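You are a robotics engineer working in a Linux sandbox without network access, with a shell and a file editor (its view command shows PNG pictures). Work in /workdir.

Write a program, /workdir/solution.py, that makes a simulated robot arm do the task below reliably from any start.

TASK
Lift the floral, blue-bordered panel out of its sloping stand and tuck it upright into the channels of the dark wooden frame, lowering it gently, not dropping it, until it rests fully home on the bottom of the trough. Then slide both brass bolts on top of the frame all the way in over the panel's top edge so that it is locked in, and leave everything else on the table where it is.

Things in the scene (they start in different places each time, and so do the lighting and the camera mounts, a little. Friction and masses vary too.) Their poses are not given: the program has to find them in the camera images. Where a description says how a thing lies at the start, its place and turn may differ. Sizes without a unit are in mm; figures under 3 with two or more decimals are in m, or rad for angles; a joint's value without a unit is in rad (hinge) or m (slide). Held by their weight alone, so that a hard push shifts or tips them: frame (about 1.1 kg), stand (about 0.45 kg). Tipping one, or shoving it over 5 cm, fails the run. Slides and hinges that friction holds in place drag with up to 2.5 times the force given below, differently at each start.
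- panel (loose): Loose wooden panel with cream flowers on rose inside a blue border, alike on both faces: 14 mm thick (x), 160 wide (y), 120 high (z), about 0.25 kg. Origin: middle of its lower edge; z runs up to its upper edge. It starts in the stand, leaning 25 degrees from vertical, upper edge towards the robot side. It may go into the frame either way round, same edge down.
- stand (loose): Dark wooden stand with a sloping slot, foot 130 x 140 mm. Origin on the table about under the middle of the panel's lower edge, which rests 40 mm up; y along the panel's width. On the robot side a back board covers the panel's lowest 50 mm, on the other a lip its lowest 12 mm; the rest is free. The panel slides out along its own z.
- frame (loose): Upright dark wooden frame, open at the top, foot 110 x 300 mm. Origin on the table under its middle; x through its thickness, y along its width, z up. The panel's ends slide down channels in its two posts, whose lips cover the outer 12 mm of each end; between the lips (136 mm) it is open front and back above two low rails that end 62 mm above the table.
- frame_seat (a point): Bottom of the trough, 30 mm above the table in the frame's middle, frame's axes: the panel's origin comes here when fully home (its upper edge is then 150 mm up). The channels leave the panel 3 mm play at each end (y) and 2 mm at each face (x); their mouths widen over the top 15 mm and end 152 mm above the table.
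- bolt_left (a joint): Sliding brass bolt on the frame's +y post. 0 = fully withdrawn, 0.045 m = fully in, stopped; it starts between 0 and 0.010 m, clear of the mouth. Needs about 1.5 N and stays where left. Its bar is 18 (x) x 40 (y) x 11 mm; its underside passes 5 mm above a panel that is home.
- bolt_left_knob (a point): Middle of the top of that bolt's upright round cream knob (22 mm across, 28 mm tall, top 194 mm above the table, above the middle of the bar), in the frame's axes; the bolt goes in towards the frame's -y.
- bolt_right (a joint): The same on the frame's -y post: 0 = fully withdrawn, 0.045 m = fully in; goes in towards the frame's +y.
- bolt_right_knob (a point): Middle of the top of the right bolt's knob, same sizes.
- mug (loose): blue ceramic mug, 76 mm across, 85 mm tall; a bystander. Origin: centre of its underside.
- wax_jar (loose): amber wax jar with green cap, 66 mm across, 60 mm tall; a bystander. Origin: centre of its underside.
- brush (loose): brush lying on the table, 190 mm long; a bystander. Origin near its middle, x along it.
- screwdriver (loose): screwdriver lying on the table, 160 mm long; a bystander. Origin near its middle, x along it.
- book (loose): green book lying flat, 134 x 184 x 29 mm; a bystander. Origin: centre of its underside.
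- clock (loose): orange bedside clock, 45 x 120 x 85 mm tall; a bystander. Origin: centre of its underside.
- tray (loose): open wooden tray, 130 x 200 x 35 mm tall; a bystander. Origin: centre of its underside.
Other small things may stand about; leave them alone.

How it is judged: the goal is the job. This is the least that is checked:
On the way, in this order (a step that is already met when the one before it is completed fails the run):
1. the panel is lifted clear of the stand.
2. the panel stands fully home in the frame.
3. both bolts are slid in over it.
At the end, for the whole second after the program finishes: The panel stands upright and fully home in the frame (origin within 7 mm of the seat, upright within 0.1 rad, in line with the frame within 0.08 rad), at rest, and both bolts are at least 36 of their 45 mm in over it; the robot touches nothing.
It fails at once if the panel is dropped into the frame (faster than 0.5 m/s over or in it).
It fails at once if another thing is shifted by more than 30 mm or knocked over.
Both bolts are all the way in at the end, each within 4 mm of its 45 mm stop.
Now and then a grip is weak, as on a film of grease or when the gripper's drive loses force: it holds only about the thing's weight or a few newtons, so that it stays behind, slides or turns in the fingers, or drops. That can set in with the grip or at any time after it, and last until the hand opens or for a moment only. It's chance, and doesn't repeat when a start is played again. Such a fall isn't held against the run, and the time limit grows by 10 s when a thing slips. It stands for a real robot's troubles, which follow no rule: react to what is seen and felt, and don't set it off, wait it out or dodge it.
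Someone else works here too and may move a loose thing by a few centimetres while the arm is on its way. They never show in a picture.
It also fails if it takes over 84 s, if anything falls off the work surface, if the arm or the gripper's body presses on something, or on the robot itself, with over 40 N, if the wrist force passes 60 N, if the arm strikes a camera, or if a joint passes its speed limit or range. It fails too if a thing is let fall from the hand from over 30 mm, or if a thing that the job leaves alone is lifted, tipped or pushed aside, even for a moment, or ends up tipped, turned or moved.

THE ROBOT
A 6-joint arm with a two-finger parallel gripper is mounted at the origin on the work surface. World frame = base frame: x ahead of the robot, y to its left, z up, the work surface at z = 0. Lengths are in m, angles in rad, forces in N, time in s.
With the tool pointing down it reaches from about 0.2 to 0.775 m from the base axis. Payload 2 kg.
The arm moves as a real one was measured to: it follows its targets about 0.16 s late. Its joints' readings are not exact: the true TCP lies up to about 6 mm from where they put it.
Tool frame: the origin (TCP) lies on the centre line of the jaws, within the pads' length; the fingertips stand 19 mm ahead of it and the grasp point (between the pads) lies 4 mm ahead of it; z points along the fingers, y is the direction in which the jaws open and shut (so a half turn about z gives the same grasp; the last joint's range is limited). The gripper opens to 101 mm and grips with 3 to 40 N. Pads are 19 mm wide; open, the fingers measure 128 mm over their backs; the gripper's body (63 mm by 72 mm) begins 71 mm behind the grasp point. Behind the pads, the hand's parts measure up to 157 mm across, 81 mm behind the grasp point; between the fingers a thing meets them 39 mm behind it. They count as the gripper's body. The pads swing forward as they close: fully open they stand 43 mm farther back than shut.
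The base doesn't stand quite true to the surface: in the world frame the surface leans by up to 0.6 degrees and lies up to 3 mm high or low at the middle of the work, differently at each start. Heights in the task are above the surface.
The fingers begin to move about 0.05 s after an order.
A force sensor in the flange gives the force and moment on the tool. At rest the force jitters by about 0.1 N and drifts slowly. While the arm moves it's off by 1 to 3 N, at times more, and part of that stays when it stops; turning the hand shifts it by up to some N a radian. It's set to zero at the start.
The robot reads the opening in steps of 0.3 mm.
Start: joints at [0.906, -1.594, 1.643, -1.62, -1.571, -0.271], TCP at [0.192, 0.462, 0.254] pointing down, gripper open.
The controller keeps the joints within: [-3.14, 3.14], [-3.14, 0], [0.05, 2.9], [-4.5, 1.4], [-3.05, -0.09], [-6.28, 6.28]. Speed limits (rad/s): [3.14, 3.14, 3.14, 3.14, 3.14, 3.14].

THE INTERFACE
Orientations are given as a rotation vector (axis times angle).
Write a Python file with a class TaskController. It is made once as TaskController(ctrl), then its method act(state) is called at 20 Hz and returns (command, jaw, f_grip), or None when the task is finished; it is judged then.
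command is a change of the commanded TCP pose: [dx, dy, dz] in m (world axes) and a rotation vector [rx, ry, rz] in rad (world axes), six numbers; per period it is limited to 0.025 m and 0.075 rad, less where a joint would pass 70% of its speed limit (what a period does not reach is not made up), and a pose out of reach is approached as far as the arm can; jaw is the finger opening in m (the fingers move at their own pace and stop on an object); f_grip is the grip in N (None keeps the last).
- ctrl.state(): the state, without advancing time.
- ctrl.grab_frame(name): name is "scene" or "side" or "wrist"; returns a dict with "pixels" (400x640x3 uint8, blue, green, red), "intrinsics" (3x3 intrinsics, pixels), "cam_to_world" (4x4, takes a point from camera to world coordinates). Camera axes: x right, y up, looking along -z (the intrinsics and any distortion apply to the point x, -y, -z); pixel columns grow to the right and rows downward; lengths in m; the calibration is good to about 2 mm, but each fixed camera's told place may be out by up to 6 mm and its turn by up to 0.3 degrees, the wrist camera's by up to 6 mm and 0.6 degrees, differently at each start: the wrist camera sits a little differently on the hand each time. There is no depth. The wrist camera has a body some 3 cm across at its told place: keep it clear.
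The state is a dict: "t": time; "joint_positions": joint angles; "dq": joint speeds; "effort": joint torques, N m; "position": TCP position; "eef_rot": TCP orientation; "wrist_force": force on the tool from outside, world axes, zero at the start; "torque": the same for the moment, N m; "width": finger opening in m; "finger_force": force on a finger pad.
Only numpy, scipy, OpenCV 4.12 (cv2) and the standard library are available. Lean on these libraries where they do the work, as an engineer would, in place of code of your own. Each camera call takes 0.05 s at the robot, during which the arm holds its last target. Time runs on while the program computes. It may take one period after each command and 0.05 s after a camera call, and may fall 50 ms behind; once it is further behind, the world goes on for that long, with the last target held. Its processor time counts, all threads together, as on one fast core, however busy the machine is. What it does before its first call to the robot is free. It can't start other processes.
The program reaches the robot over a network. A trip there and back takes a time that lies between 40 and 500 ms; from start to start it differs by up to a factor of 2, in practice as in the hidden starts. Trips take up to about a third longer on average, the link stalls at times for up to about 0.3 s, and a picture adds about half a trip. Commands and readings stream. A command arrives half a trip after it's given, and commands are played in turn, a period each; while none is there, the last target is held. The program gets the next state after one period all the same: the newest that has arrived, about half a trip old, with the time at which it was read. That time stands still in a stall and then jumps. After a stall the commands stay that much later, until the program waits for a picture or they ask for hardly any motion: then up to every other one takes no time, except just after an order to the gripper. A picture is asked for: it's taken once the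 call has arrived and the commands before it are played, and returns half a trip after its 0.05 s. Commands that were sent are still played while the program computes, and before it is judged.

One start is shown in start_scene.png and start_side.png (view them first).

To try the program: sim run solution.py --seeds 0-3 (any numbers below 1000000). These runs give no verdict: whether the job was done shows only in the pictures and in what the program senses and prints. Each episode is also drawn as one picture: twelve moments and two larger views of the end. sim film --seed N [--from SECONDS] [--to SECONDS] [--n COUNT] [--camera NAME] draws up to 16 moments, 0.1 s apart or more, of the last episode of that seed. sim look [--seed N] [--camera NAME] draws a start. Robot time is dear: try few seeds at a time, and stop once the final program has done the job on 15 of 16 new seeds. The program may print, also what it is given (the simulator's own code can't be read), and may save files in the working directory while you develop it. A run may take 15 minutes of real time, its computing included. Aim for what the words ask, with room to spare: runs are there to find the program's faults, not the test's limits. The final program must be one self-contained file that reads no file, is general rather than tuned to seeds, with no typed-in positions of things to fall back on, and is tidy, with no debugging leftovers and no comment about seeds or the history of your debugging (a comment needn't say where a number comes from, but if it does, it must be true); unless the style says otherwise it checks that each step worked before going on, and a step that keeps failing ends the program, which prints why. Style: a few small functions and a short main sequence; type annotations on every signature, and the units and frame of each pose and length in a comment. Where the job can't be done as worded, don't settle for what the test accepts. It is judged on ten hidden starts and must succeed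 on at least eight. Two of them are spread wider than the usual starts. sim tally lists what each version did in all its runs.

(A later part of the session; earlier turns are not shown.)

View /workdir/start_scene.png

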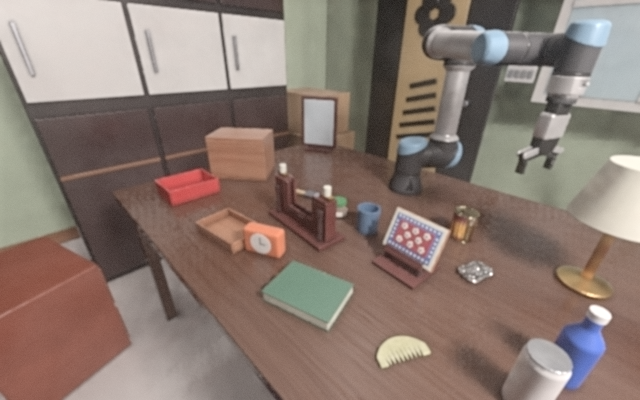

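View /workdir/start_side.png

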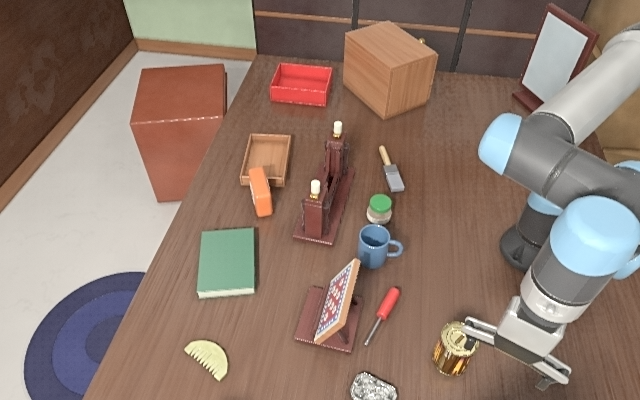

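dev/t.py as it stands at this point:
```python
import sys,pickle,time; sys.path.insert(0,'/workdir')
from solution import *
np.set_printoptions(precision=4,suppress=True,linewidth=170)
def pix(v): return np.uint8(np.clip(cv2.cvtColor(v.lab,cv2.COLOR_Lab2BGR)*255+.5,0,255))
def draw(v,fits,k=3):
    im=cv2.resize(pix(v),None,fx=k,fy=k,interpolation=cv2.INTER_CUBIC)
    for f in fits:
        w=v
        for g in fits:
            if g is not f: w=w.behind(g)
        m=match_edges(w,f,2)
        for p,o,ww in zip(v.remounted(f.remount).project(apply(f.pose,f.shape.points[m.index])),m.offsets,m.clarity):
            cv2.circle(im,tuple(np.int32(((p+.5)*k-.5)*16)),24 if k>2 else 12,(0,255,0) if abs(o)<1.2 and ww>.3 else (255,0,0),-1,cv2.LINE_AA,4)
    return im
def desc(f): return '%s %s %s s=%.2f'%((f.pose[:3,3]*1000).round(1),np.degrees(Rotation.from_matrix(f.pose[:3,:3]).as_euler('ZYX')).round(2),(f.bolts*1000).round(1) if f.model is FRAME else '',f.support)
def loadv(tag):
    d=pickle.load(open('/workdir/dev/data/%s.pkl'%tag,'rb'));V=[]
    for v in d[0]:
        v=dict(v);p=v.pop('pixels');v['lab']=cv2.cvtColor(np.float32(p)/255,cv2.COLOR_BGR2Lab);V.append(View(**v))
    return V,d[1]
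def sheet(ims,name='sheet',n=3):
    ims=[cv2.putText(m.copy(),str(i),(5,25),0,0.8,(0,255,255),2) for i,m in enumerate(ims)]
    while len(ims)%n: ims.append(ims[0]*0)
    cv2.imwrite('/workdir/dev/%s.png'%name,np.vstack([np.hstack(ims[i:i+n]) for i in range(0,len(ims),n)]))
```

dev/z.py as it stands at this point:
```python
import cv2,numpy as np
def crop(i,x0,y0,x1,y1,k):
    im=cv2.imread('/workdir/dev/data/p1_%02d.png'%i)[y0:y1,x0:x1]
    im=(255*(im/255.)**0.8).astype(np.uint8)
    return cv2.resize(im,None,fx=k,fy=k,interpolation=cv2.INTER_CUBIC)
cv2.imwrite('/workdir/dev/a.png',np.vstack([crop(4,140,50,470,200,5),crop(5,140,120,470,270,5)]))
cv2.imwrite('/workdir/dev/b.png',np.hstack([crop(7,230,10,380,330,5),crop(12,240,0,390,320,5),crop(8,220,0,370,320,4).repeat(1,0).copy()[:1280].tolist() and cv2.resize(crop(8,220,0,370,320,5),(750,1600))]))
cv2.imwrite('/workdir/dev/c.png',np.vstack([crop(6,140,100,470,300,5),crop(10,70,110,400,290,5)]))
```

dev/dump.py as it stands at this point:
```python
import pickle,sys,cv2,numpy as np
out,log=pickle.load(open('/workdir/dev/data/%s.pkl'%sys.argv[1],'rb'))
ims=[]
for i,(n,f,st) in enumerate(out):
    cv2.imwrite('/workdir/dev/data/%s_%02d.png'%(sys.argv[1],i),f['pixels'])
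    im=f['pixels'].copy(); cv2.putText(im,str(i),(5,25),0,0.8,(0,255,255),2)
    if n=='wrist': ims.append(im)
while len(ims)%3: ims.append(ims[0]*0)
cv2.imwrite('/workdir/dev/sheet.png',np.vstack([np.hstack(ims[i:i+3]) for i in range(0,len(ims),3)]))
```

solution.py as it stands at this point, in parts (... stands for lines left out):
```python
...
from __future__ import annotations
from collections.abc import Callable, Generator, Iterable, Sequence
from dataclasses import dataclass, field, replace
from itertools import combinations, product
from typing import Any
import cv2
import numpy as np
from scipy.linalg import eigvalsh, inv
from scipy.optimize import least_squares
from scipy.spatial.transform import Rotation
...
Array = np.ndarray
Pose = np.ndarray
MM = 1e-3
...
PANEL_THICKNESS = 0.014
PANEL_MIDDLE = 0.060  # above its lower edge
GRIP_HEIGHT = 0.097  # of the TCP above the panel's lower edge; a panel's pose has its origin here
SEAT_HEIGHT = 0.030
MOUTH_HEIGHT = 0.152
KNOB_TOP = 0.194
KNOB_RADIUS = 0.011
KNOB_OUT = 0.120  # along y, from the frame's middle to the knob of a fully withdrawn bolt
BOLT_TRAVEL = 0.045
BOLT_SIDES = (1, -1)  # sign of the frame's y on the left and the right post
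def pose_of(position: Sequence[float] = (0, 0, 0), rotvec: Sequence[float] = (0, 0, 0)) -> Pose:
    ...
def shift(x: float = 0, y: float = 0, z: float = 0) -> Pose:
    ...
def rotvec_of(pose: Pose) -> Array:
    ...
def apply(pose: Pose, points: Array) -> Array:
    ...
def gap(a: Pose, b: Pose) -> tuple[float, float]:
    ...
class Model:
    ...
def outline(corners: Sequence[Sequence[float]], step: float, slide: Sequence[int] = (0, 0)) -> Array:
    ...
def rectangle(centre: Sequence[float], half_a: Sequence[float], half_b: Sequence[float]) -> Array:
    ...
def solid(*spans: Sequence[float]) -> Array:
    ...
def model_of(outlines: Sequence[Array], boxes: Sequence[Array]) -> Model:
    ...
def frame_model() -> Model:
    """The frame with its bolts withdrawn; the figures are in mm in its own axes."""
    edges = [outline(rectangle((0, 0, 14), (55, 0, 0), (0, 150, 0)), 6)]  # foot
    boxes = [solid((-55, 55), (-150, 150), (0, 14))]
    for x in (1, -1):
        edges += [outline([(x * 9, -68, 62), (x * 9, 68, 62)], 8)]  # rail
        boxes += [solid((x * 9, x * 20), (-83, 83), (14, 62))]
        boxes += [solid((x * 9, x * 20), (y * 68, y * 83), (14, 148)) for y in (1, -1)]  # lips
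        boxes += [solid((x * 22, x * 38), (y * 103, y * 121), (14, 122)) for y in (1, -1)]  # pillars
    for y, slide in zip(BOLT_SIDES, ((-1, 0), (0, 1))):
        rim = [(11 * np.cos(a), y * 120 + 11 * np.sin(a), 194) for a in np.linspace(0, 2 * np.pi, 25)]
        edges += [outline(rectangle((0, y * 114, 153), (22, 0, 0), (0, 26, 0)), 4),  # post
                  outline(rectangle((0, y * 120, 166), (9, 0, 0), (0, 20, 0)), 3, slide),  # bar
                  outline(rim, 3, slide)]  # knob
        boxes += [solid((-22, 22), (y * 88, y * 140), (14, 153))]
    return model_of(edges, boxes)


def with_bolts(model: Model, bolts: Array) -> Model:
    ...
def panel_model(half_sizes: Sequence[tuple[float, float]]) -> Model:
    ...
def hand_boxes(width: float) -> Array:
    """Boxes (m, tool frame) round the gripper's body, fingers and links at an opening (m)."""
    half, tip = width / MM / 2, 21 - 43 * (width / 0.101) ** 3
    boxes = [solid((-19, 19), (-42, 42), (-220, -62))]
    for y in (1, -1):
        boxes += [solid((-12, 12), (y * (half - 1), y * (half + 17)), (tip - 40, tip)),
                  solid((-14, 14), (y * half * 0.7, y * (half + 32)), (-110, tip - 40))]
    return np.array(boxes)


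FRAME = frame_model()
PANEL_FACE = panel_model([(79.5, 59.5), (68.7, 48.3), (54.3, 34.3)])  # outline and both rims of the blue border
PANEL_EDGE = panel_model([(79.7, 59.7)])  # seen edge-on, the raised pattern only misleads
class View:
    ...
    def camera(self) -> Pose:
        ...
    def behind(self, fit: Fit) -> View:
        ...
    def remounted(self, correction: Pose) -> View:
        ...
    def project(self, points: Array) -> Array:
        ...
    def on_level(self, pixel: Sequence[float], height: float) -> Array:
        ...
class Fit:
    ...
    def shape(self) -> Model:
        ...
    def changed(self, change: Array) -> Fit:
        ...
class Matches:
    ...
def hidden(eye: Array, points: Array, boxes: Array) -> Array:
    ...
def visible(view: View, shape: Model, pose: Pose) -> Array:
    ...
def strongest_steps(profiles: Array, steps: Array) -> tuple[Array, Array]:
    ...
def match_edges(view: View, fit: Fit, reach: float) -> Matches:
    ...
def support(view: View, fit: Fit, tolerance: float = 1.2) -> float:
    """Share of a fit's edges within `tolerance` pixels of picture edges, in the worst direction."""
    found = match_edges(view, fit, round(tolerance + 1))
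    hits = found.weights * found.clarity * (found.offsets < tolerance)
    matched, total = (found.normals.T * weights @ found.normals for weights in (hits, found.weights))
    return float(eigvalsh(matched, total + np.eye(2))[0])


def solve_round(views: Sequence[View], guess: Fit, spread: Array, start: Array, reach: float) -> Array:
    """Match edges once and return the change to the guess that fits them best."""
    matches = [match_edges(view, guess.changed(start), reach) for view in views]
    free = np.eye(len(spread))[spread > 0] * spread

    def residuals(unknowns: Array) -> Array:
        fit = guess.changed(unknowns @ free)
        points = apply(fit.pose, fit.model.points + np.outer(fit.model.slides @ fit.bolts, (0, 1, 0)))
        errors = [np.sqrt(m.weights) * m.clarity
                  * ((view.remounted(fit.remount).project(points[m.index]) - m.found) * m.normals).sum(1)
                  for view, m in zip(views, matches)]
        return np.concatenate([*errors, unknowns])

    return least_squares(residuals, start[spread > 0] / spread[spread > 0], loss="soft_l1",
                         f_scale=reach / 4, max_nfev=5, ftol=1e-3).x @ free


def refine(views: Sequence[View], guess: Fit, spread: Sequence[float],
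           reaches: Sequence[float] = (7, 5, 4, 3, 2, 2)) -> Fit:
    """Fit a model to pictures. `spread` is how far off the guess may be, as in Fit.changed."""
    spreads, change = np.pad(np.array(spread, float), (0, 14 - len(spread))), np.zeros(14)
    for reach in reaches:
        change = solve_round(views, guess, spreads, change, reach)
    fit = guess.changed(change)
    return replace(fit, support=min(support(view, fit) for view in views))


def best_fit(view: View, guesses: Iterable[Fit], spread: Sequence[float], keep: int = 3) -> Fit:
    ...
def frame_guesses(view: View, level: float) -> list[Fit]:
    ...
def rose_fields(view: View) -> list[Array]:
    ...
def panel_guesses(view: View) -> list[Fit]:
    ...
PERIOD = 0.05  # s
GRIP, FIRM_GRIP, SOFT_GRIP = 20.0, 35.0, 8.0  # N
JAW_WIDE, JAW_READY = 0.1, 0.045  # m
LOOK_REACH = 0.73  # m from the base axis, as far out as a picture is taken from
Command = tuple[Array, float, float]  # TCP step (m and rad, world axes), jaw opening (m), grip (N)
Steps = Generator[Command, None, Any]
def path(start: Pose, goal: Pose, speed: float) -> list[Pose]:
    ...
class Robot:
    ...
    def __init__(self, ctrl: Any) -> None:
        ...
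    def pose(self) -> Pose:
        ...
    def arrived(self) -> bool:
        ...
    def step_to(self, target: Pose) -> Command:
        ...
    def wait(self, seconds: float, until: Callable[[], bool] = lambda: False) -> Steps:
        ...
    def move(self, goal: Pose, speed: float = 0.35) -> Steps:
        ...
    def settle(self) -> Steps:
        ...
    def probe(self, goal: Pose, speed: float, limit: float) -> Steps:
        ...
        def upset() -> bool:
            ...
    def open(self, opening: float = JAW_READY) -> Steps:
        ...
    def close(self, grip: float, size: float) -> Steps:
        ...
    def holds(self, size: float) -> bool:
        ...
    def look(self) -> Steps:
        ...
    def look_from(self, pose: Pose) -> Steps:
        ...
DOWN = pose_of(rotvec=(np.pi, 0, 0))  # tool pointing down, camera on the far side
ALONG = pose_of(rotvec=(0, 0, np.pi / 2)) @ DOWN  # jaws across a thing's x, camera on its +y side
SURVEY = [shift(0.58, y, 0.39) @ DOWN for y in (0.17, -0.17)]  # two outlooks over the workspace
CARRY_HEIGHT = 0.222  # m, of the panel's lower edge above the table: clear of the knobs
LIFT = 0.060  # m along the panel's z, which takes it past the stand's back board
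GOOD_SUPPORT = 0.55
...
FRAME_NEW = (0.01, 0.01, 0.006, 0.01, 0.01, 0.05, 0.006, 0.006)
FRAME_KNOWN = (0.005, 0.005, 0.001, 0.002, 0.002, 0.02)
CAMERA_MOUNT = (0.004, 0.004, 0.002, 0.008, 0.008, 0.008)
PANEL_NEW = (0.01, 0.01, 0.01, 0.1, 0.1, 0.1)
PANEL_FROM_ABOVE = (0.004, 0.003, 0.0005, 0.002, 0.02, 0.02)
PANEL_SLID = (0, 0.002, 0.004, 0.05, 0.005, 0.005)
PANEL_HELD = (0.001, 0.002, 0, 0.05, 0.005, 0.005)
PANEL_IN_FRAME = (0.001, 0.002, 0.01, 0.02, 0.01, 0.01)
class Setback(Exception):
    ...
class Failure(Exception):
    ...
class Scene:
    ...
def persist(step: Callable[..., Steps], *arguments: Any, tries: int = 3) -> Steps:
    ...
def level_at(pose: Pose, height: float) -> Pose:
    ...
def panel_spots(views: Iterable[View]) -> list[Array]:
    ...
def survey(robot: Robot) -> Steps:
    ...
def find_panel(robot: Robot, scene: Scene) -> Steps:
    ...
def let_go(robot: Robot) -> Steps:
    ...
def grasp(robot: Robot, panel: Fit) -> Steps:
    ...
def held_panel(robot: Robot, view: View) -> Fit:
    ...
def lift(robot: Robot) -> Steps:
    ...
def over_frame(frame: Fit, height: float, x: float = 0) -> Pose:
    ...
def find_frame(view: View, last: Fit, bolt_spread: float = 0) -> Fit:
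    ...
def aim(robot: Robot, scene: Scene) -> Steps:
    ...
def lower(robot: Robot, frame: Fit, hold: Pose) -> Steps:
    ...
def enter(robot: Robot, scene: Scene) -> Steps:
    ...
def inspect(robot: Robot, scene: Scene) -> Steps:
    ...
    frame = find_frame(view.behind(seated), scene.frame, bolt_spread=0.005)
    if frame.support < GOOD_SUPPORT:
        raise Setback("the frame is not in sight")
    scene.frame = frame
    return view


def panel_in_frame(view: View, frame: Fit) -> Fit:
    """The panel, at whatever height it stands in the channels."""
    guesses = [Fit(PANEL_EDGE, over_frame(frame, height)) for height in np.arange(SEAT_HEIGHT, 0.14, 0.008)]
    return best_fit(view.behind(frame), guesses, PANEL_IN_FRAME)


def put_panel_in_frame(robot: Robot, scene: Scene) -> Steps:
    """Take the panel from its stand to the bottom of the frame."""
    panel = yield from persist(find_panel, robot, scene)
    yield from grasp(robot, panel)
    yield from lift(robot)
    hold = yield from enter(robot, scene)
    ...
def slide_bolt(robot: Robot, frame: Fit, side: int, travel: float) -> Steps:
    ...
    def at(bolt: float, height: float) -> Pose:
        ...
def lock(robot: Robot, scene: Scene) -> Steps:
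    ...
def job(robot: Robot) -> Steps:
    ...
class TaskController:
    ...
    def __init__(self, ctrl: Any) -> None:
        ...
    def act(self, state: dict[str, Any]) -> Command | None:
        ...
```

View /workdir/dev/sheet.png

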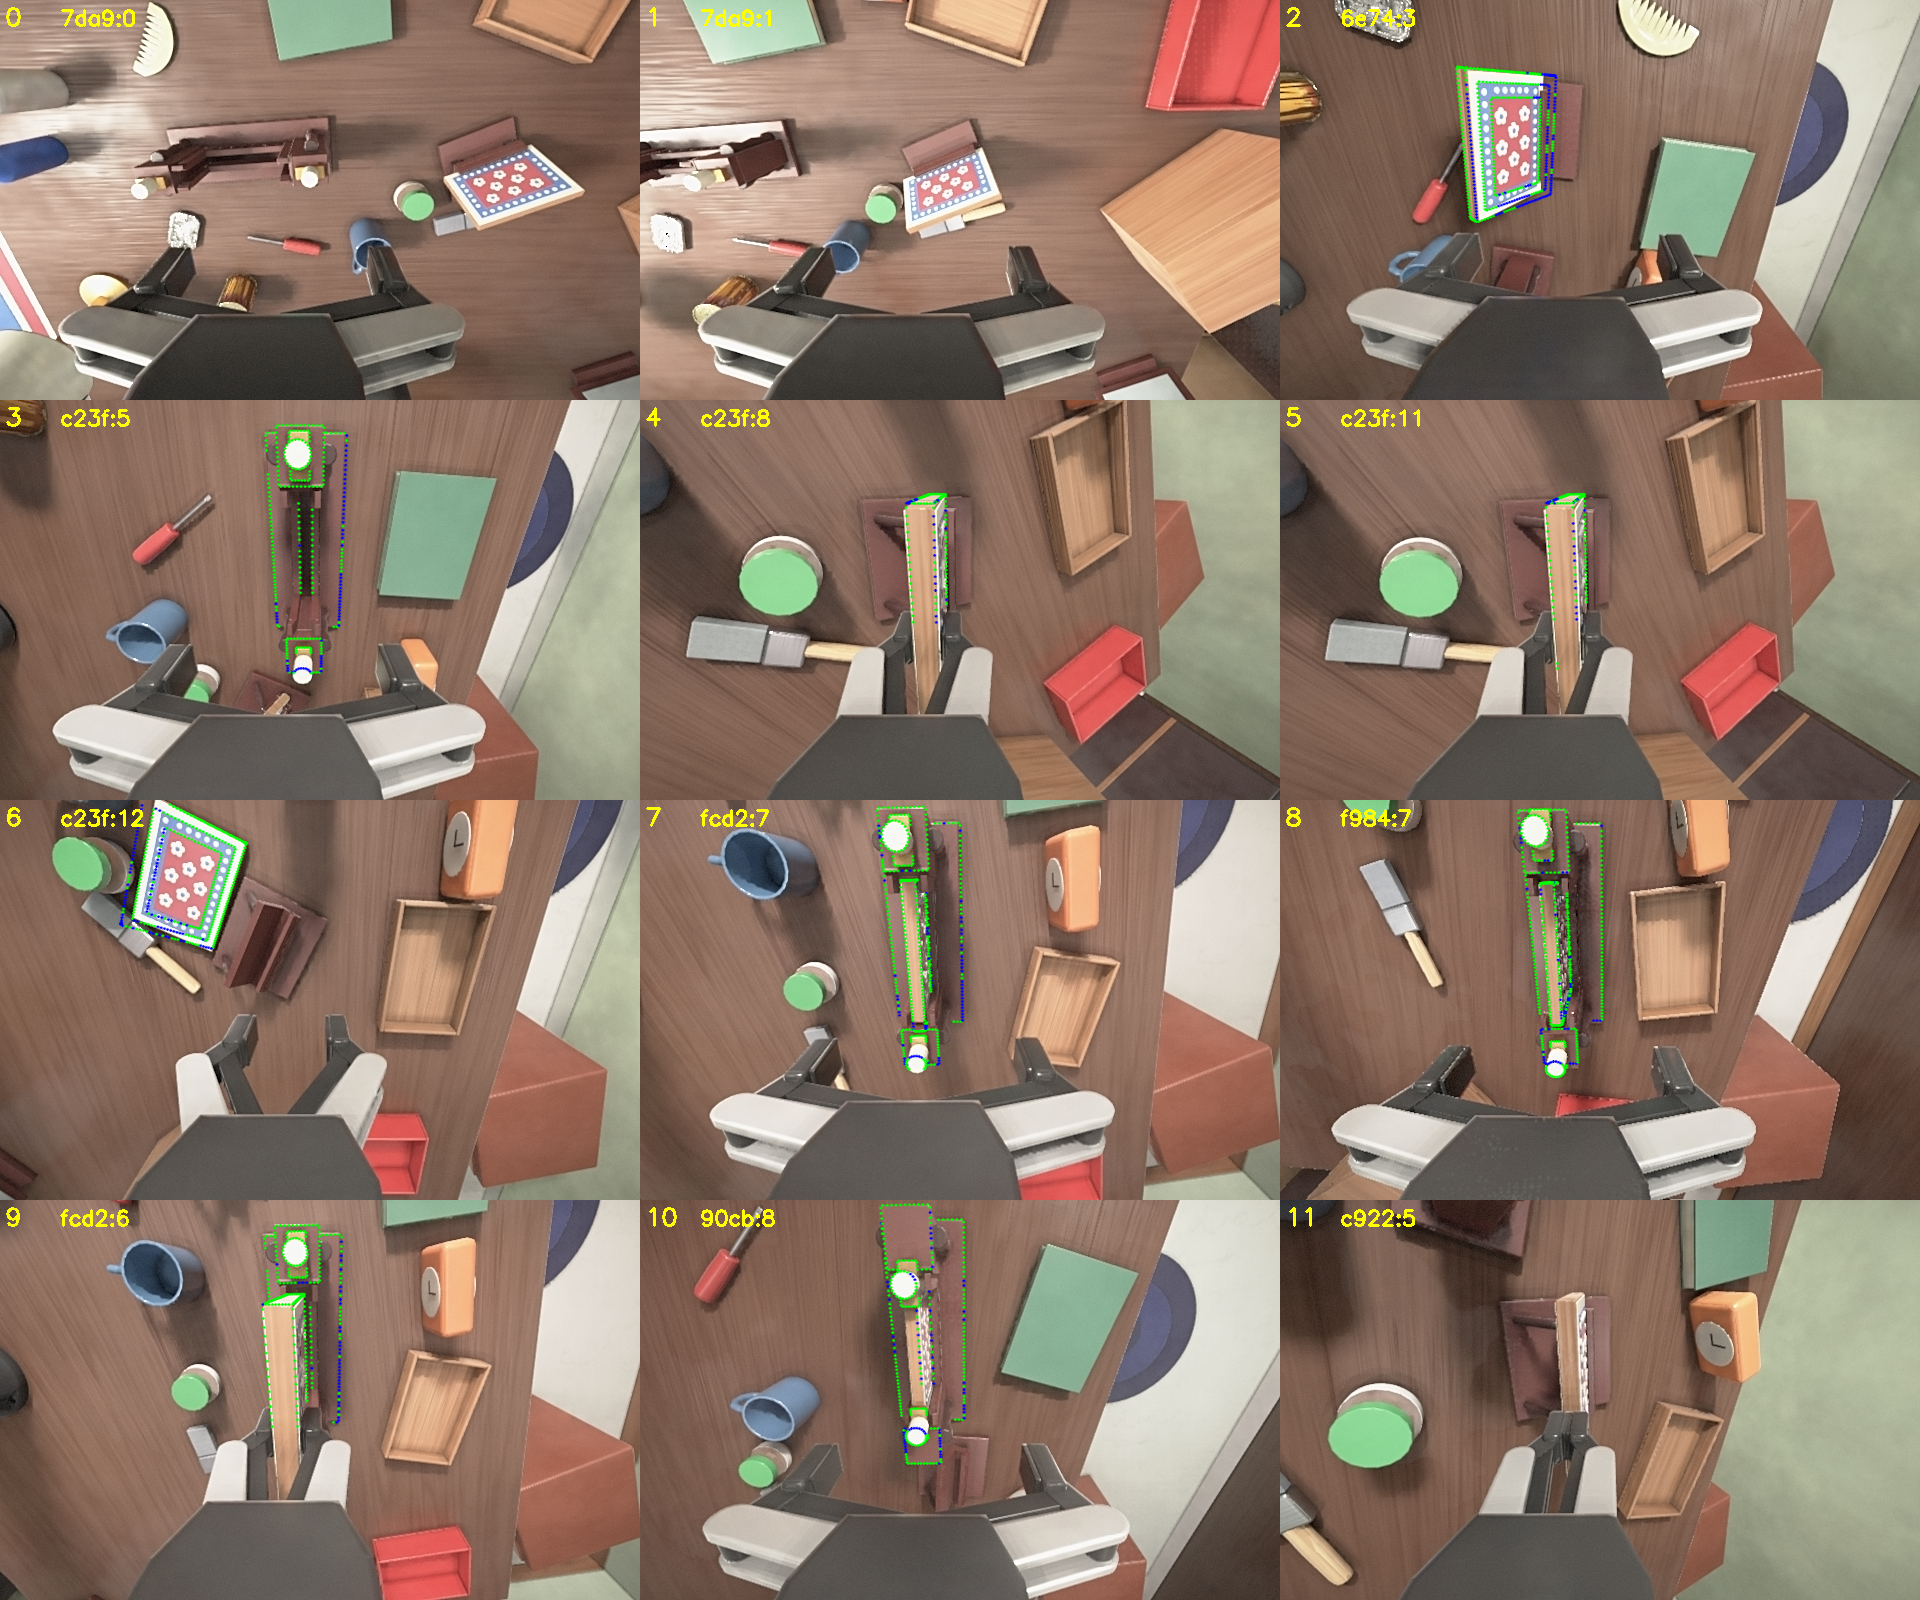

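```bash
cd /workdir/dev; cat > js.py <<'E'
from t import *
for tag in sys.argv[1:]:
    V,L=loadv(tag);t=np.array([l[0]['t'] for l in L]);dq=np.abs([l[0]['dq'] for l in L])/3.14
    m=dq.max(1);print(tag,[(round(t[i],1),int(dq[i].argmax()),round(float(m[i]),2)) for i in range(3,len(m)-3) if m[i]>.43 and m[i]==m[max(0,i-10):i+10].max()])
E
python3 js.py 6e74 90cb c922 df89 f984 | sed 's/np.float64//g'
python3 - <<'E'
import sys; sys.path.insert(0,'/workdir/dev')
from t import *
V,L=loadv('6e74')
for l in L[::3]:
    st=l[0]
    if 10.5<st['t']<15: print(round(st['t'],2),gap(pose_of(st['position'],st['eef_rot']),l[1]),st['dq'].round(2))
E
```

```bash
cd /workdir/dev; cat > conv.py <<'E'
from t import *
import solution as S
from scipy.ndimage import gaussian_filter1d
from multiprocessing import Pool
tags='c23f fcd2 6e74 df89 c922 f984 90cb 3005'.split()
def score(v,f):
    m=match_edges(v,f,2);return float((m.weights*m.clarity*np.exp(-m.offsets**2)).sum()/m.weights.sum())
orig=S.strongest_steps
def variant(k):
    def f(p,steps):
        r=steps[-1]-1
        if k==1 and r>3: p=gaussian_filter1d(p,r*0.4,axis=1,mode='nearest')*(1+r*.3)
        if k==2 and r>2: p=gaussian_filter1d(p,r*0.7,axis=1,mode='nearest')*(1+r*.5)
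        return orig(p,steps)
    S.strongest_steps=f
def one(a):
    tag,k,R=a;variant(k)
    d=pickle.load(open('/workdir/dev/data/%s.pkl'%tag,'rb'));V,L=loadv(tag)
    j,m,p,b,r,w=[x for x in d[2] if x[5]=='survey'][-1];out=[]
    rng=np.random.default_rng(0)
    for i in (j-2,j-1,j):
        v=V[i].remounted(r);ref=Fit(FRAME,p,b)
        if len(visible(v,ref.shape,p))<250: continue
        fs=[refine([v],ref.changed(np.r_[rng.normal(size=8)*[.002,.003,.005,.003,.003,.01,.003,.003],np.zeros(6)]),FRAME_NEW,R) for _ in range(10)]
        sc=[score(v,f) for f in fs];best=fs[int(np.argmax(sc))]
        out.append((i-j,np.mean([gap(f.pose,best.pose)[0]<.0015 and abs(f.bolts-best.bolts).max()<.0015 for f in fs]),(inv(p)@best.pose)[:3,3]*1000,(best.bolts-b)*1000,best.support))
    return out
if __name__=='__main__':
  with Pool(4) as P:
    for k,R in ((0,(7,5,4,3,2,2)),(1,(7,5,4,3,2,2)),(2,(7,5,4,3,2,2)),(0,(7,7,5,5,4,4,3,3,2,2)),(1,(7,7,5,5,4,4,3,3,2,2))):
        o=P.map(one,[(t,k,R) for t in tags]);print(k,R,'%.2f'%np.mean([x[1] for y in o for x in y]),[x[1].round(1).item() for y in o for x in y])
    for t,y in zip(tags,o):
        for x in y: print(t,x[0],x[2].round(1),x[3].round(1),round(x[4],2))
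E
OMP_NUM_THREADS=1 OPENBLAS_NUM_THREADS=1 python3 conv.py
```

```text
6e74 [((11.7), 3, 0.67), ((19.1), 3, 0.47)]
90cb [((10.7), 2, 0.67), ((17.4), 3, 0.44)]
c922 [((11.4), 2, 0.59), ((11.4), 2, 0.59), ((11.4), 2, 0.59), ((11.4), 2, 0.59), ((11.4), 2, 0.59), ((18.1), 2, 0.61), ((19.7), 2, 0.64)]
df89 [((11.4), 2, 0.63)]
f984 [((12.0), 2, 0.61)]
10.88 (0.00025230142911112215, 0.0008858415685760883) [ 0.  0. -0.  0. -0.  0.]
11.03 (0.009830613981004719, 0.03603049131956967) [-0.  0.  0. -0.  0.  0.]
11.18 (0.04420350296052678, 0.16132108307679444) [ 0.   -0.01  0.02 -0.02 -0.    0.  ]
11.32 (0.09154205037044713, 0.3329336588134067) [ 0.04 -0.26  0.51 -0.44 -0.05  0.08]
11.47 (0.12209092741699151, 0.43956011173745263) [ 0.18 -0.8   1.58 -1.41 -0.19  0.29]
11.62 (0.11358919153099516, 0.40540856878248527) [ 0.34 -0.95  1.99 -1.98 -0.39  0.46]
11.78 (0.072566663274984, 0.25728994667785976) [ 0.49 -0.72  1.85 -2.07 -0.59  0.53]
11.93 (0.03115839165508662, 0.11328166500176053) [ 0.4  -0.3   1.11 -1.4  -0.49  0.37]
12.57 (0.004172860900203912, 0.01478291939612954) [-0. -0.  0. -0. -0. -0.]
12.72 (0.004153962127679194, 0.014715579414011516) [ 0.  0.  0. -0.  0. -0.]
12.88 (0.0041647590643835415, 0.014699034739042235) [ 0.  0. -0.  0.  0.  0.]
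13.03 (0.00417124515995527, 0.014675482285114139) [ 0. -0. -0. -0. -0. -0.]
13.17 (0.004160953940492089, 0.014702474903539287) [ 0.  0. -0. -0.  0. -0.]
13.32 (0.004166112385600451, 0.01467589403142053) [ 0.  0.  0. -0.  0.  0.]
13.47 (0.0041833075696224315, 0.014653486338414418) [ 0. -0.  0.  0.  0.  0.]
13.62 (0.004176493219485339, 0.014657278722772055) [-0.  0.  0.  0.  0. -0.]
13.78 (0.004179888582867592, 0.01465727872277142) [-0. -0.  0.  0. -0. -0.]
13.93 (0.00418350005371972, 0.014666922361741087) [-0.  0. -0. -0. -0.  0.]
14.07 (0.0010461151943186775, 0.0036809780071210317) [-0. -0.  0.  0. -0. -0.]
14.22 (0.004171593496746506, 0.014260827695272933) [-0. -0. -0.  0. -0.  0.]
14.38 (0.008315012554935237, 0.004819969402418075) [ 0.01 -0.    0.03 -0.04 -0.02  0.01]
14.53 (0.018660270813859552, 0.018078315374308006) [ 0.03 -0.    0.07 -0.1  -0.04  0.02]
14.68 (0.027451385176292364, 0.03274108436631544) [-0.04  0.08 -0.01 -0.05  0.04 -0.03]
14.83 (0.029861934780716585, 0.03661739720269159) [-0.07  0.14 -0.04 -0.05  0.07 -0.06]
14.97 (0.03135813526477568, 0.03859456299160812) [-0.08  0.15 -0.05 -0.04  0.08 -0.06]
```

```text
0 (7, 5, 4, 3, 2, 2) 0.64 [0.4, 0.5, 0.9, 0.8, 0.3, 1.0, 1.0, 0.6, 0.8, 0.8, 1.0, 0.1, 0.3, 0.6, 0.6, 0.8, 0.8, 0.2]
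1 (7, 5, 4, 3, 2, 2) 0.56 [0.4, 0.6, 0.3, 0.5, 0.2, 0.9, 1.0, 0.7, 0.8, 0.8, 1.0, 0.1, 0.3, 0.1, 0.5, 0.8, 0.9, 0.2]
2 (7, 5, 4, 3, 2, 2) 0.49 [0.5, 0.5, 0.1, 0.5, 0.3, 1.0, 0.1, 0.8, 0.9, 0.7, 0.9, 0.1, 0.2, 0.2, 0.3, 0.8, 0.8, 0.2]
0 (7, 7, 5, 5, 4, 4, 3, 3, 2, 2) 0.76 [0.6, 0.3, 1.0, 1.0, 0.3, 0.9, 1.0, 0.9, 1.0, 0.8, 1.0, 0.9, 0.5, 0.7, 1.0, 0.8, 0.8, 0.2]
1 (7, 7, 5, 5, 4, 4, 3, 3, 2, 2) 0.59 [0.5, 0.1, 0.4, 0.3, 0.2, 1.0, 1.0, 0.7, 0.9, 1.0, 1.0, 0.5, 0.1, 0.7, 0.3, 0.8, 0.9, 0.3]
c23f -2 [ -0.3   0.4 -10.7] [-0.6 -6.4] 0.78
c23f 0 [-0.1 -1.8 -2.1] [ -0.9 -12.1] 0.66
fcd2 -2 [ 0.  -2.5 -5.2] [-0.2 -2.1] 0.67
fcd2 -1 [-0.6  2.8 -1.4] [ 0.6 -1.8] 0.82
fcd2 0 [0.5 2.2 1.3] [1.4 0. ] 0.7
6e74 -2 [0.5 0.8 1.1] [0.  0.4] 0.71
6e74 -1 [-1.3  1.1 -3.8] [ 0.4 -3.3] 0.88
6e74 0 [-0.1 -0.1 -1. ] [-0.3 -0.5] 0.75
df89 -2 [-0.2 -0.5  1.2] [-0.1  0.9] 0.82
df89 0 [ 0.3  0.4 -1.2] [-0.2 -0.7] 0.78
c922 -2 [ 0.1 -0.2  0.3] [ 0.3 -0.2] 0.84
c922 0 [ 0.  -1.7 -2.8] [-1.  -0.9] 0.84
f984 -1 [ -0.8  -0.1 -10. ] [-0.7 -5.5] 0.71
f984 0 [-0.1 -0.2 -0.1] [ 0.  -0.2] 0.81
90cb -2 [ 0.  -0.3 -0.8] [-0.9  0.2] 0.68
90cb 0 [-0.   0.4 -0.2] [-0.1 -0.3] 0.76
3005 -2 [0.1 0.3 1.8] [0.7 0.7] 0.8
3005 0 [-0.1 -1.  -0.3] [0.4 0.1] 0.75
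```

```bash
cd /workdir/dev; cat > z2.py <<'E'
from t import *
rows=[]
for tag,i,dz,db in (('f984',1,-.01,(-.0007,-.0055)),('c23f',3,-.0107,(-.0006,-.0064))):
    d=pickle.load(open('/workdir/dev/data/%s.pkl'%tag,'rb'));V,L=loadv(tag)
    j,m,p,b,r,w=[x for x in d[2] if x[5]=='survey'][-1]
    v=V[i].remounted(r)
    c=v.project(apply(p,np.array([[0,0,.13]])))[0].astype(int);k=6
    for f in (Fit(FRAME,p,b),Fit(FRAME,p@shift(z=dz),b+db)):
        f=refine([v],f,FRAME_NEW,(2,2));print(desc(f))
        rows.append(draw(v,[f],k)[(c[1]-42)*k:(c[1]+42)*k,(c[0]-150)*k:(c[0]+150)*k])
cv2.imwrite('a.png',np.vstack(rows))
E
python3 z2.py
```

View /workdir/dev/a.png

```text
[ 613.4 -221.4   -0.7] [ 7.2   0.02 -0.31] [0.9 7.1] s=0.84
[ 612.4 -220.3   -9.4] [ 7.27 -0.13 -0.72] [0.7 1.1] s=0.77
[607.3 166.5   4.5] [ 1.91 -0.71  0.61] [5.9 8.1] s=0.78
[607.2 168.1 -10.3] [ 2.07 -1.46 -0.44] [ 4.7 -0.9] s=0.76
```

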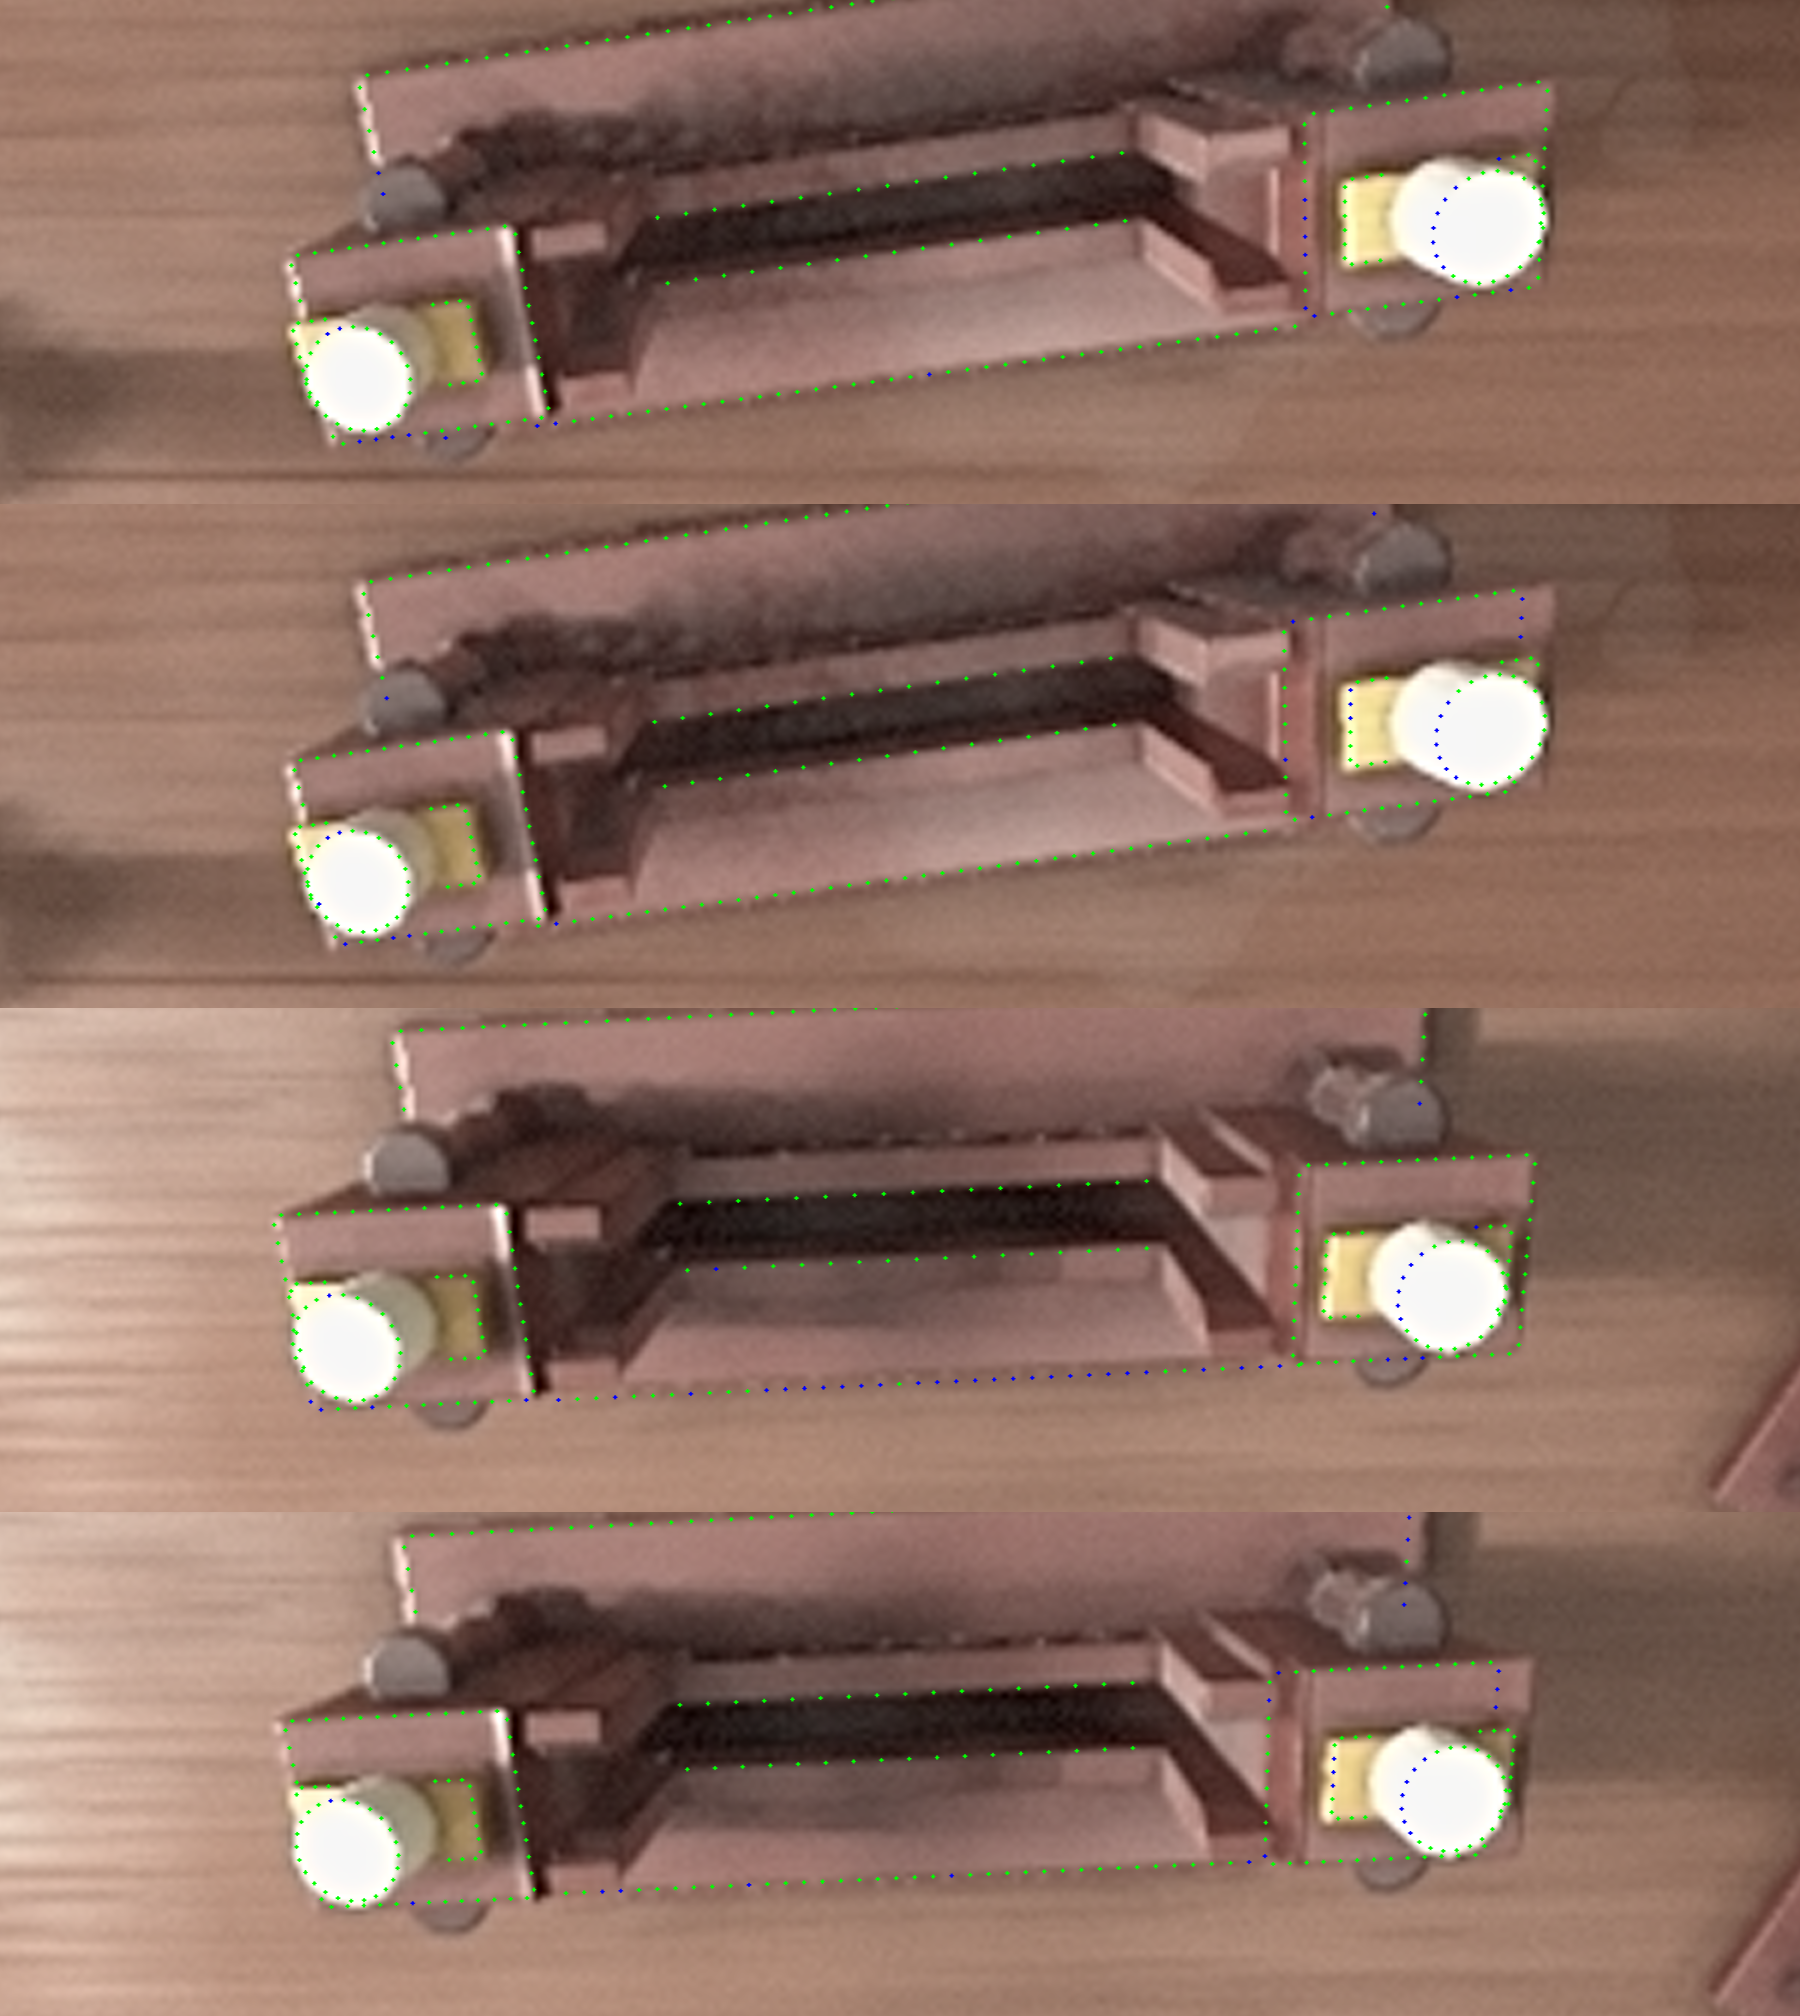

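```bash
cd /workdir; python3 - <<'E'
s=open('solution.py').read()
def rep(a,b):
    global s
    assert s.count(a)==1,a
    s=s.replace(a,b)
rep('''        boxes += [solid((x * 9, x * 20), (-83, 83), (14, 62))]
        boxes += [solid((x * 9, x * 20), (y * 68, y * 83), (14, 148)) for y in (1, -1)]  # lips
        boxes += [solid((x * 22, x * 38), (y * 103, y * 121), (14, 122)) for y in (1, -1)]  # pillars
''','''        boxes += [solid((x * 9, x * 19), (-83, 83), (14, 62))]
    for x, y in product((1, -1), BOLT_SIDES):
        lip = [(9, 68, 62), (9, 68, 137), (14, 68, 151), (19.5, 68, 151)]
        edges += [outline(np.array(lip) * (x, y, 1), 3),
                  outline([(x * 14, y * 68, 151), (x * 14, y * 83, 151)], 4),
                  outline([(x * 19, y * 68, 62), (x * 19, y * 68, 137)], 5)]
        boxes += [solid((x * 9, x * 19), (y * 68, y * 83), (14, 137)),
                  solid((x * 14, x * 19), (y * 68, y * 83), (137, 151)),
                  solid((x * 22, x * 38), (y * 103, y * 121), (14, 122))]  # turned pillar
''')
rep("boxes = [solid((-19, 19), (-42, 42), (-220, -62))]","boxes = [solid((-16, 16), (-38, 38), (-220, -74))]")
rep('''        boxes += [solid((-22, 22), (y * 88, y * 140), (14, 153))]
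''','''        boxes += [solid((-22, 22), (y * 88, y * 140), (14, 153)), solid((-22, 22), (y * 83, y * 88), (14, 137))]
''')
rep('''def solve_round(views: Sequence[View], guess: Fit, spread: Array, start: Array, reach: float) -> Array:
    """Match edges once and return the change to the guess that fits them best."""
    matches = [match_edges(view, guess.changed(start), reach) for view in views]
''','''def solve(views: Sequence[View], matches: Sequence[Matches], guess: Fit, spread: Array,
          start: Array, noise: float) -> Array:
    """The change to a guess that best fits edges matched to within `noise` pixels."""
''')
rep("f_scale=reach / 4","f_scale=noise")
rep('''        change = solve_round(views, guess, spreads, change, reach)
''','''        matches = [match_edges(view, guess.changed(change), reach) for view in views]
        change = solve(views, matches, guess, spreads, change, reach / 4)
''')
rep("= (7, 5, 4, 3, 2, 2)) -> Fit","= (7, 7, 5, 4, 4, 3, 2, 2)) -> Fit")
open('solution.py','w').write(s)
E
cd dev; cat > t6.py <<'E'
from t import *
import solution as S
# mean signed residual of every model edge piece over all recorded calibration views
tags='fcd2 6e74 df89 c922 f984 90cb 3005 c23f'.split()
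A=[];N=len(FRAME.points)
for tag in tags:
    d=pickle.load(open('/workdir/dev/data/%s.pkl'%tag,'rb'));V,L=loadv(tag)
    j,m,p,b,r,w=[x for x in d[2] if x[5]=='survey'][-1]
    W=[replace(V[i],screens=((V[i].tool,hand_boxes(.1)),)) for i in (j-2,j-1,j)]
    f=refine(W,Fit(FRAME,p,b,r),FRAME_NEW+CAMERA_MOUNT,(3,2,2));X=W[0].mount@f.remount@inv(W[0].mount);print(tag,desc(f),(X[:3,3]*1000).round(1),np.degrees(rotvec_of(X)).round(2),[round(support(v,f),2) for v in W])
    for v in W:
        m=match_edges(v,f,2);vv=v.remounted(f.remount);P=f.shape.points[m.index];u=vv.project(apply(f.pose,P))
        J=np.stack([((vv.project(apply(f.pose,P+e*MM*np.where(np.arange(3)==2,1,np.sign(P))))-u)*m.normals).sum(1) for e in np.eye(3)],1)
        A+=[(tuple(np.round(abs(FRAME.points[i])*1000,1)),tuple(np.round(abs(FRAME.tangents[i]),1)),jj,rr,c) for i,jj,rr,c in zip(m.index,J,((m.found-u)*m.normals).sum(1),m.clarity) if not FRAME.slides[i].any()]
G={}
for p,t,j,r,c in A:
    G.setdefault((tuple(None if tt>.2 else pp.item() for pp,tt in zip(p,t))),[]).append((*j,r,c))
for k,g in G.items():
    g=np.array(g);J,r,c=g[:,:3],g[:,3],g[:,4]
    s=least_squares(lambda x:np.r_[c*(J@x-r),x*1.5],np.zeros(3),loss='cauchy',f_scale=.5);print(k,len(g),s.x.round(1),'hit %.2f'%np.mean(c*(abs(r)<1.2)))
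E
OMP_NUM_THREADS=1 python3 t6.py; sed -i 's/for k,R in .*/for k,R in ((0,(7,7,5,4,4,3,2,2)),):/; s/v=V\[i\].remounted(r);/v=replace(V[i],screens=((V[i].tool,hand_boxes(.1)),)).remounted(r);/; s/sc=\[score(v,f)/sc=[f.support/' conv.py; OMP_NUM_THREADS=1 OPENBLAS_NUM_THREADS=1 python3 conv.py
```

```text
fcd2 [571.6 -52.4   0.4] [-10.69  -0.54  -0.32] [ 7.2 11. ] s=0.68 [-3.1 -0.  -0.7] [-0.14  0.94  1.1 ] [0.68, 0.83, 0.72]
6e74 [489.7 -75.2  -2.7] [-12.36  -0.18   0.36] [2.3 7.4] s=0.66 [-4.7 -1.9 -1.4] [0.09 0.23 0.51] [0.66, 0.86, 0.73]
df89 [516.1 215.1   9.3] [9.81 0.11 0.38] [2.2 7.9] s=0.70 [-1.6 -1.4  0.1] [0.07 0.53 0.95] [0.83, 0.7, 0.77]
c922 [498.4 215.6   5.6] [-7.06 -0.44  0.71] [4.3 5.2] s=0.78 [-0.8  1.6 -0.1] [0.24 0.63 1.15] [0.85, 0.87, 0.78]
f984 [ 613.4 -221.1    1.7] [ 7.17  0.1  -0.23] [1.7 7.8] s=0.73 [1.1 2.  0.5] [0.51 0.12 0.58] [0.73, 0.85, 0.82]
90cb [635.5 164.2   1.9] [ 6.85  0.17 -0.15] [8.1 9.8] s=0.65 [-1.2 -2.3 -0.6] [ 0.28 -0.22  0.82] [0.65, 0.75, 0.73]
3005 [637.5 229.4   1.3] [11.16  0.14 -0.06] [7.6 2.7] s=0.76 [1.2 4.1 0.4] [-0.1   0.32  0.96] [0.79, 0.87, 0.76]
c23f [607.6 166.4   4.3] [ 1.86 -0.95  0.55] [6. 8.] s=0.66 [-3.   0.8 -0.1] [0.08 0.81 0.82] [0.78, 0.66, 0.67]
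(None, 150.0, 14.0) 370 [ 0.  0. -0.] hit 0.77
(55.0, None, 14.0) 2128 [-0.6  0.  -0.1] hit 0.72
(9.0, None, 62.0) 720 [-0.3  0.  -1.7] hit 0.92
(9.0, 68.0, None) 1758 [-0.2  0.1  0. ] hit 0.74
(None, 68.0, None) 438 [-0.5  0.2  0.1] hit 0.64
(None, 68.0, 151.0) 178 [0.  0.  0.5] hit 0.77
(14.0, None, 151.0) 339 [-0.1  0.   1.4] hit 0.89
(19.0, 68.0, None) 1040 [0.4 0.8 0. ] hit 0.70
(None, 88.0, 153.0) 426 [0.  0.1 0.3] hit 0.87
(22.0, None, 153.0) 1031 [-0.1 -0.  -0.3] hit 0.78
(None, 140.0, 153.0) 361 [ 0.  -0.   0.1] hit 0.80
0 (7, 7, 5, 4, 4, 3, 2, 2) 0.70 [0.6, 0.2, 0.2, 1.0, 1.0, 0.3, 1.0, 1.0, 0.9, 1.0, 0.2, 0.9, 1.0, 0.3, 0.9, 0.1, 1.0, 0.6, 0.9, 0.5, 0.7, 0.9, 0.8]
c23f -2 [-0.  -0.5  0. ] [-0.9  0.4] 0.78
c23f -1 [ 0.7  3.5 -3.7] [1.7 0.3] 0.75
c23f 0 [-0.3 -1.8 -2.1] [-0.9 -0.2] 0.68
fcd2 -2 [ 0.1 -2.3 -1.9] [-0.1  0.2] 0.7
fcd2 -1 [-0.4  1.9  0.8] [ 0.9 -0.6] 0.85
fcd2 0 [-0.   2.3  1.1] [ 1.3 -0.6] 0.73
6e74 -2 [0.9 1.2 2.4] [-0.1  1.3] 0.67
6e74 -1 [-0.1 -0.1  0.7] [0.2 0.2] 0.87
6e74 0 [-0.  -0.1 -0.5] [-0.1 -0.8] 0.76
df89 -2 [-0.1 -0.4  1.3] [0.  0.8] 0.84
df89 -1 [-0.2  1.7 -0.8] [-3.6 -0.7] 0.72
df89 0 [ 0.1  0.3 -0.1] [-0.2 -0.5] 0.79
c922 -2 [ 0.6 -0.8  2.5] [0.2 1.2] 0.85
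c922 -1 [-0.9  2.5 -2.5] [-1.7  0.8] 0.86
c922 0 [ 0.2 -0.   0.3] [-0.1 -0.2] 0.79
f984 -2 [0.3 0.3 0.9] [ 0.3 -1.5] 0.73
f984 -1 [-0.2 -1.2 -3.3] [-1.4 -0.6] 0.85
f984 0 [ 0.  -0.1  0.1] [-0. -0.] 0.83
90cb -2 [ 0.1 -0.3 -0.4] [-0.9  0.5] 0.67
90cb -1 [-0.1  2.9 -3.1] [0.7 0.2] 0.75
90cb 0 [0.1 0.3 0. ] [-0.  -0.1] 0.74
3005 -2 [0.1 0.7 1.6] [0.7 0.7] 0.8
3005 0 [-0.  -1.2 -0.3] [ 0.4 -0. ] 0.78
```

```bash
cd /workdir; sed -i 's/(-68, 62), (x \* 9, 68, 62)/XX/; s/outline(\[(x \* 9, -68, 62), (x \* 9, 68, 62)\], 8)/outline([(x * 9, -68, 61), (x * 9, 68, 61)], 8)/; s/(0, 0, 14), (55, 0, 0)/(0, 0, 14), (54.5, 0, 0)/; s/(14, 68, 151), (19.5, 68, 151)/(14, 68, 152), (19.5, 68, 152)/; s/(x \* 14, y \* 68, 151), (x \* 14, y \* 83, 151)/(x * 14, y * 68, 152), (x * 14, y * 83, 152)/; s/(x \* 9, x \* 19), (-83, 83), (14, 62)/(x * 9, x * 19), (-83, 83), (14, 61)/' solution.py; cd dev; cat > t7.py <<'E'
from t import *
for tag in 'fcd2 6e74 df89 c922 f984 90cb 3005'.split():
    d=pickle.load(open('/workdir/dev/data/%s.pkl'%tag,'rb'));V,L=loadv(tag)
    j=[x for x in d[2] if x[5] in('panel_in_frame','inspect')][0][0]
    _,m,p,b,r,w=[x for x in d[2] if x[0]==j-1 and x[1]=='F'][0]
    v=replace(V[j],screens=((V[j].tool,hand_boxes(.1)),));f=Fit(FRAME,p,b)
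    f=find_frame(v.behind(Fit(PANEL_EDGE,over_frame(f,SEAT_HEIGHT))),f,.005);print(tag,desc(f),(p[:3,3]*1000).round(1),(b*1000).round(1))
    o=[]
    for dz in (-.024,-.012,0,.012,.024):
        g=refine([v.behind(f)],Fit(PANEL_EDGE,over_frame(f,SEAT_HEIGHT+dz)),(.001,.002,.005,0,0,.005))
        o.append('%5.1f/%.2f'%((inv(over_frame(f,SEAT_HEIGHT))@g.pose)[2,3]*1000,g.support))
    print('    ',o)
E
OMP_NUM_THREADS=1 python3 t7.py
```

```text
fcd2 [570.5 -51.2  -0.2] [-10.61  -0.17  -0.28] [ 8. 10.] s=0.75 [571.7 -52.4   0. ] [ 6.9 11.4]
     ['  0.7/0.80', '  0.6/0.80', '  0.7/0.80', '  0.9/0.86', ' 33.1/0.70']
6e74 [489.  -74.6  -2.9] [-12.41  -0.07   0.41] [2.3 6.6] s=0.80 [489.4 -74.7  -3.2] [2.3 7.3]
     ['  3.4/0.93', '  3.3/0.93', '  3.3/0.93', '  3.7/0.94', ' 39.0/0.84']
df89 [516.3 215.3   8.9] [ 9.79 -0.06  0.37] [2.3 7.8] s=0.80 [515.8 215.2   8.5] [2.2 7.9]
     ['  3.4/0.82', '  3.4/0.82', '  3.4/0.81', '  3.7/0.83', ' 37.7/0.74']
c922 [498.3 215.7   4.8] [-7.02 -0.47  0.58] [4.4 4.1] s=0.86 [498.  216.1   4. ] [4.4 4.9]
     ['  2.2/0.93', '  2.6/0.92', '  2.3/0.94', '  2.4/0.94', ' 19.3/0.90']
f984 [ 612.8 -220.6   -2.4] [ 7.22  0.07 -0.24] [1.5 4.2] s=0.70 [ 612.8 -220.9   -0.2] [1.8 7.7]
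     [' -7.6/0.58', '  5.6/0.93', '  5.6/0.93', '  5.8/0.91', ' 25.9/0.92']
90cb [634.7 164.    1.3] [ 6.82  0.35 -0.19] [8.1 9.2] s=0.73 [635.3 164.3   1.5] [8.2 9.7]
     ['  1.0/0.94', '  1.0/0.94', '  1.1/0.94', '  1.2/0.94', ' 34.1/0.83']
3005 [637.3 228.7   1.2] [11.17  0.14 -0.34] [7.8 3. ] s=0.79 [637.5 229.1   0.8] [7.5 2.8]
     ['  0.6/0.84', '  0.6/0.84', '  0.7/0.83', '  0.9/0.83', ' 29.8/0.78']
```

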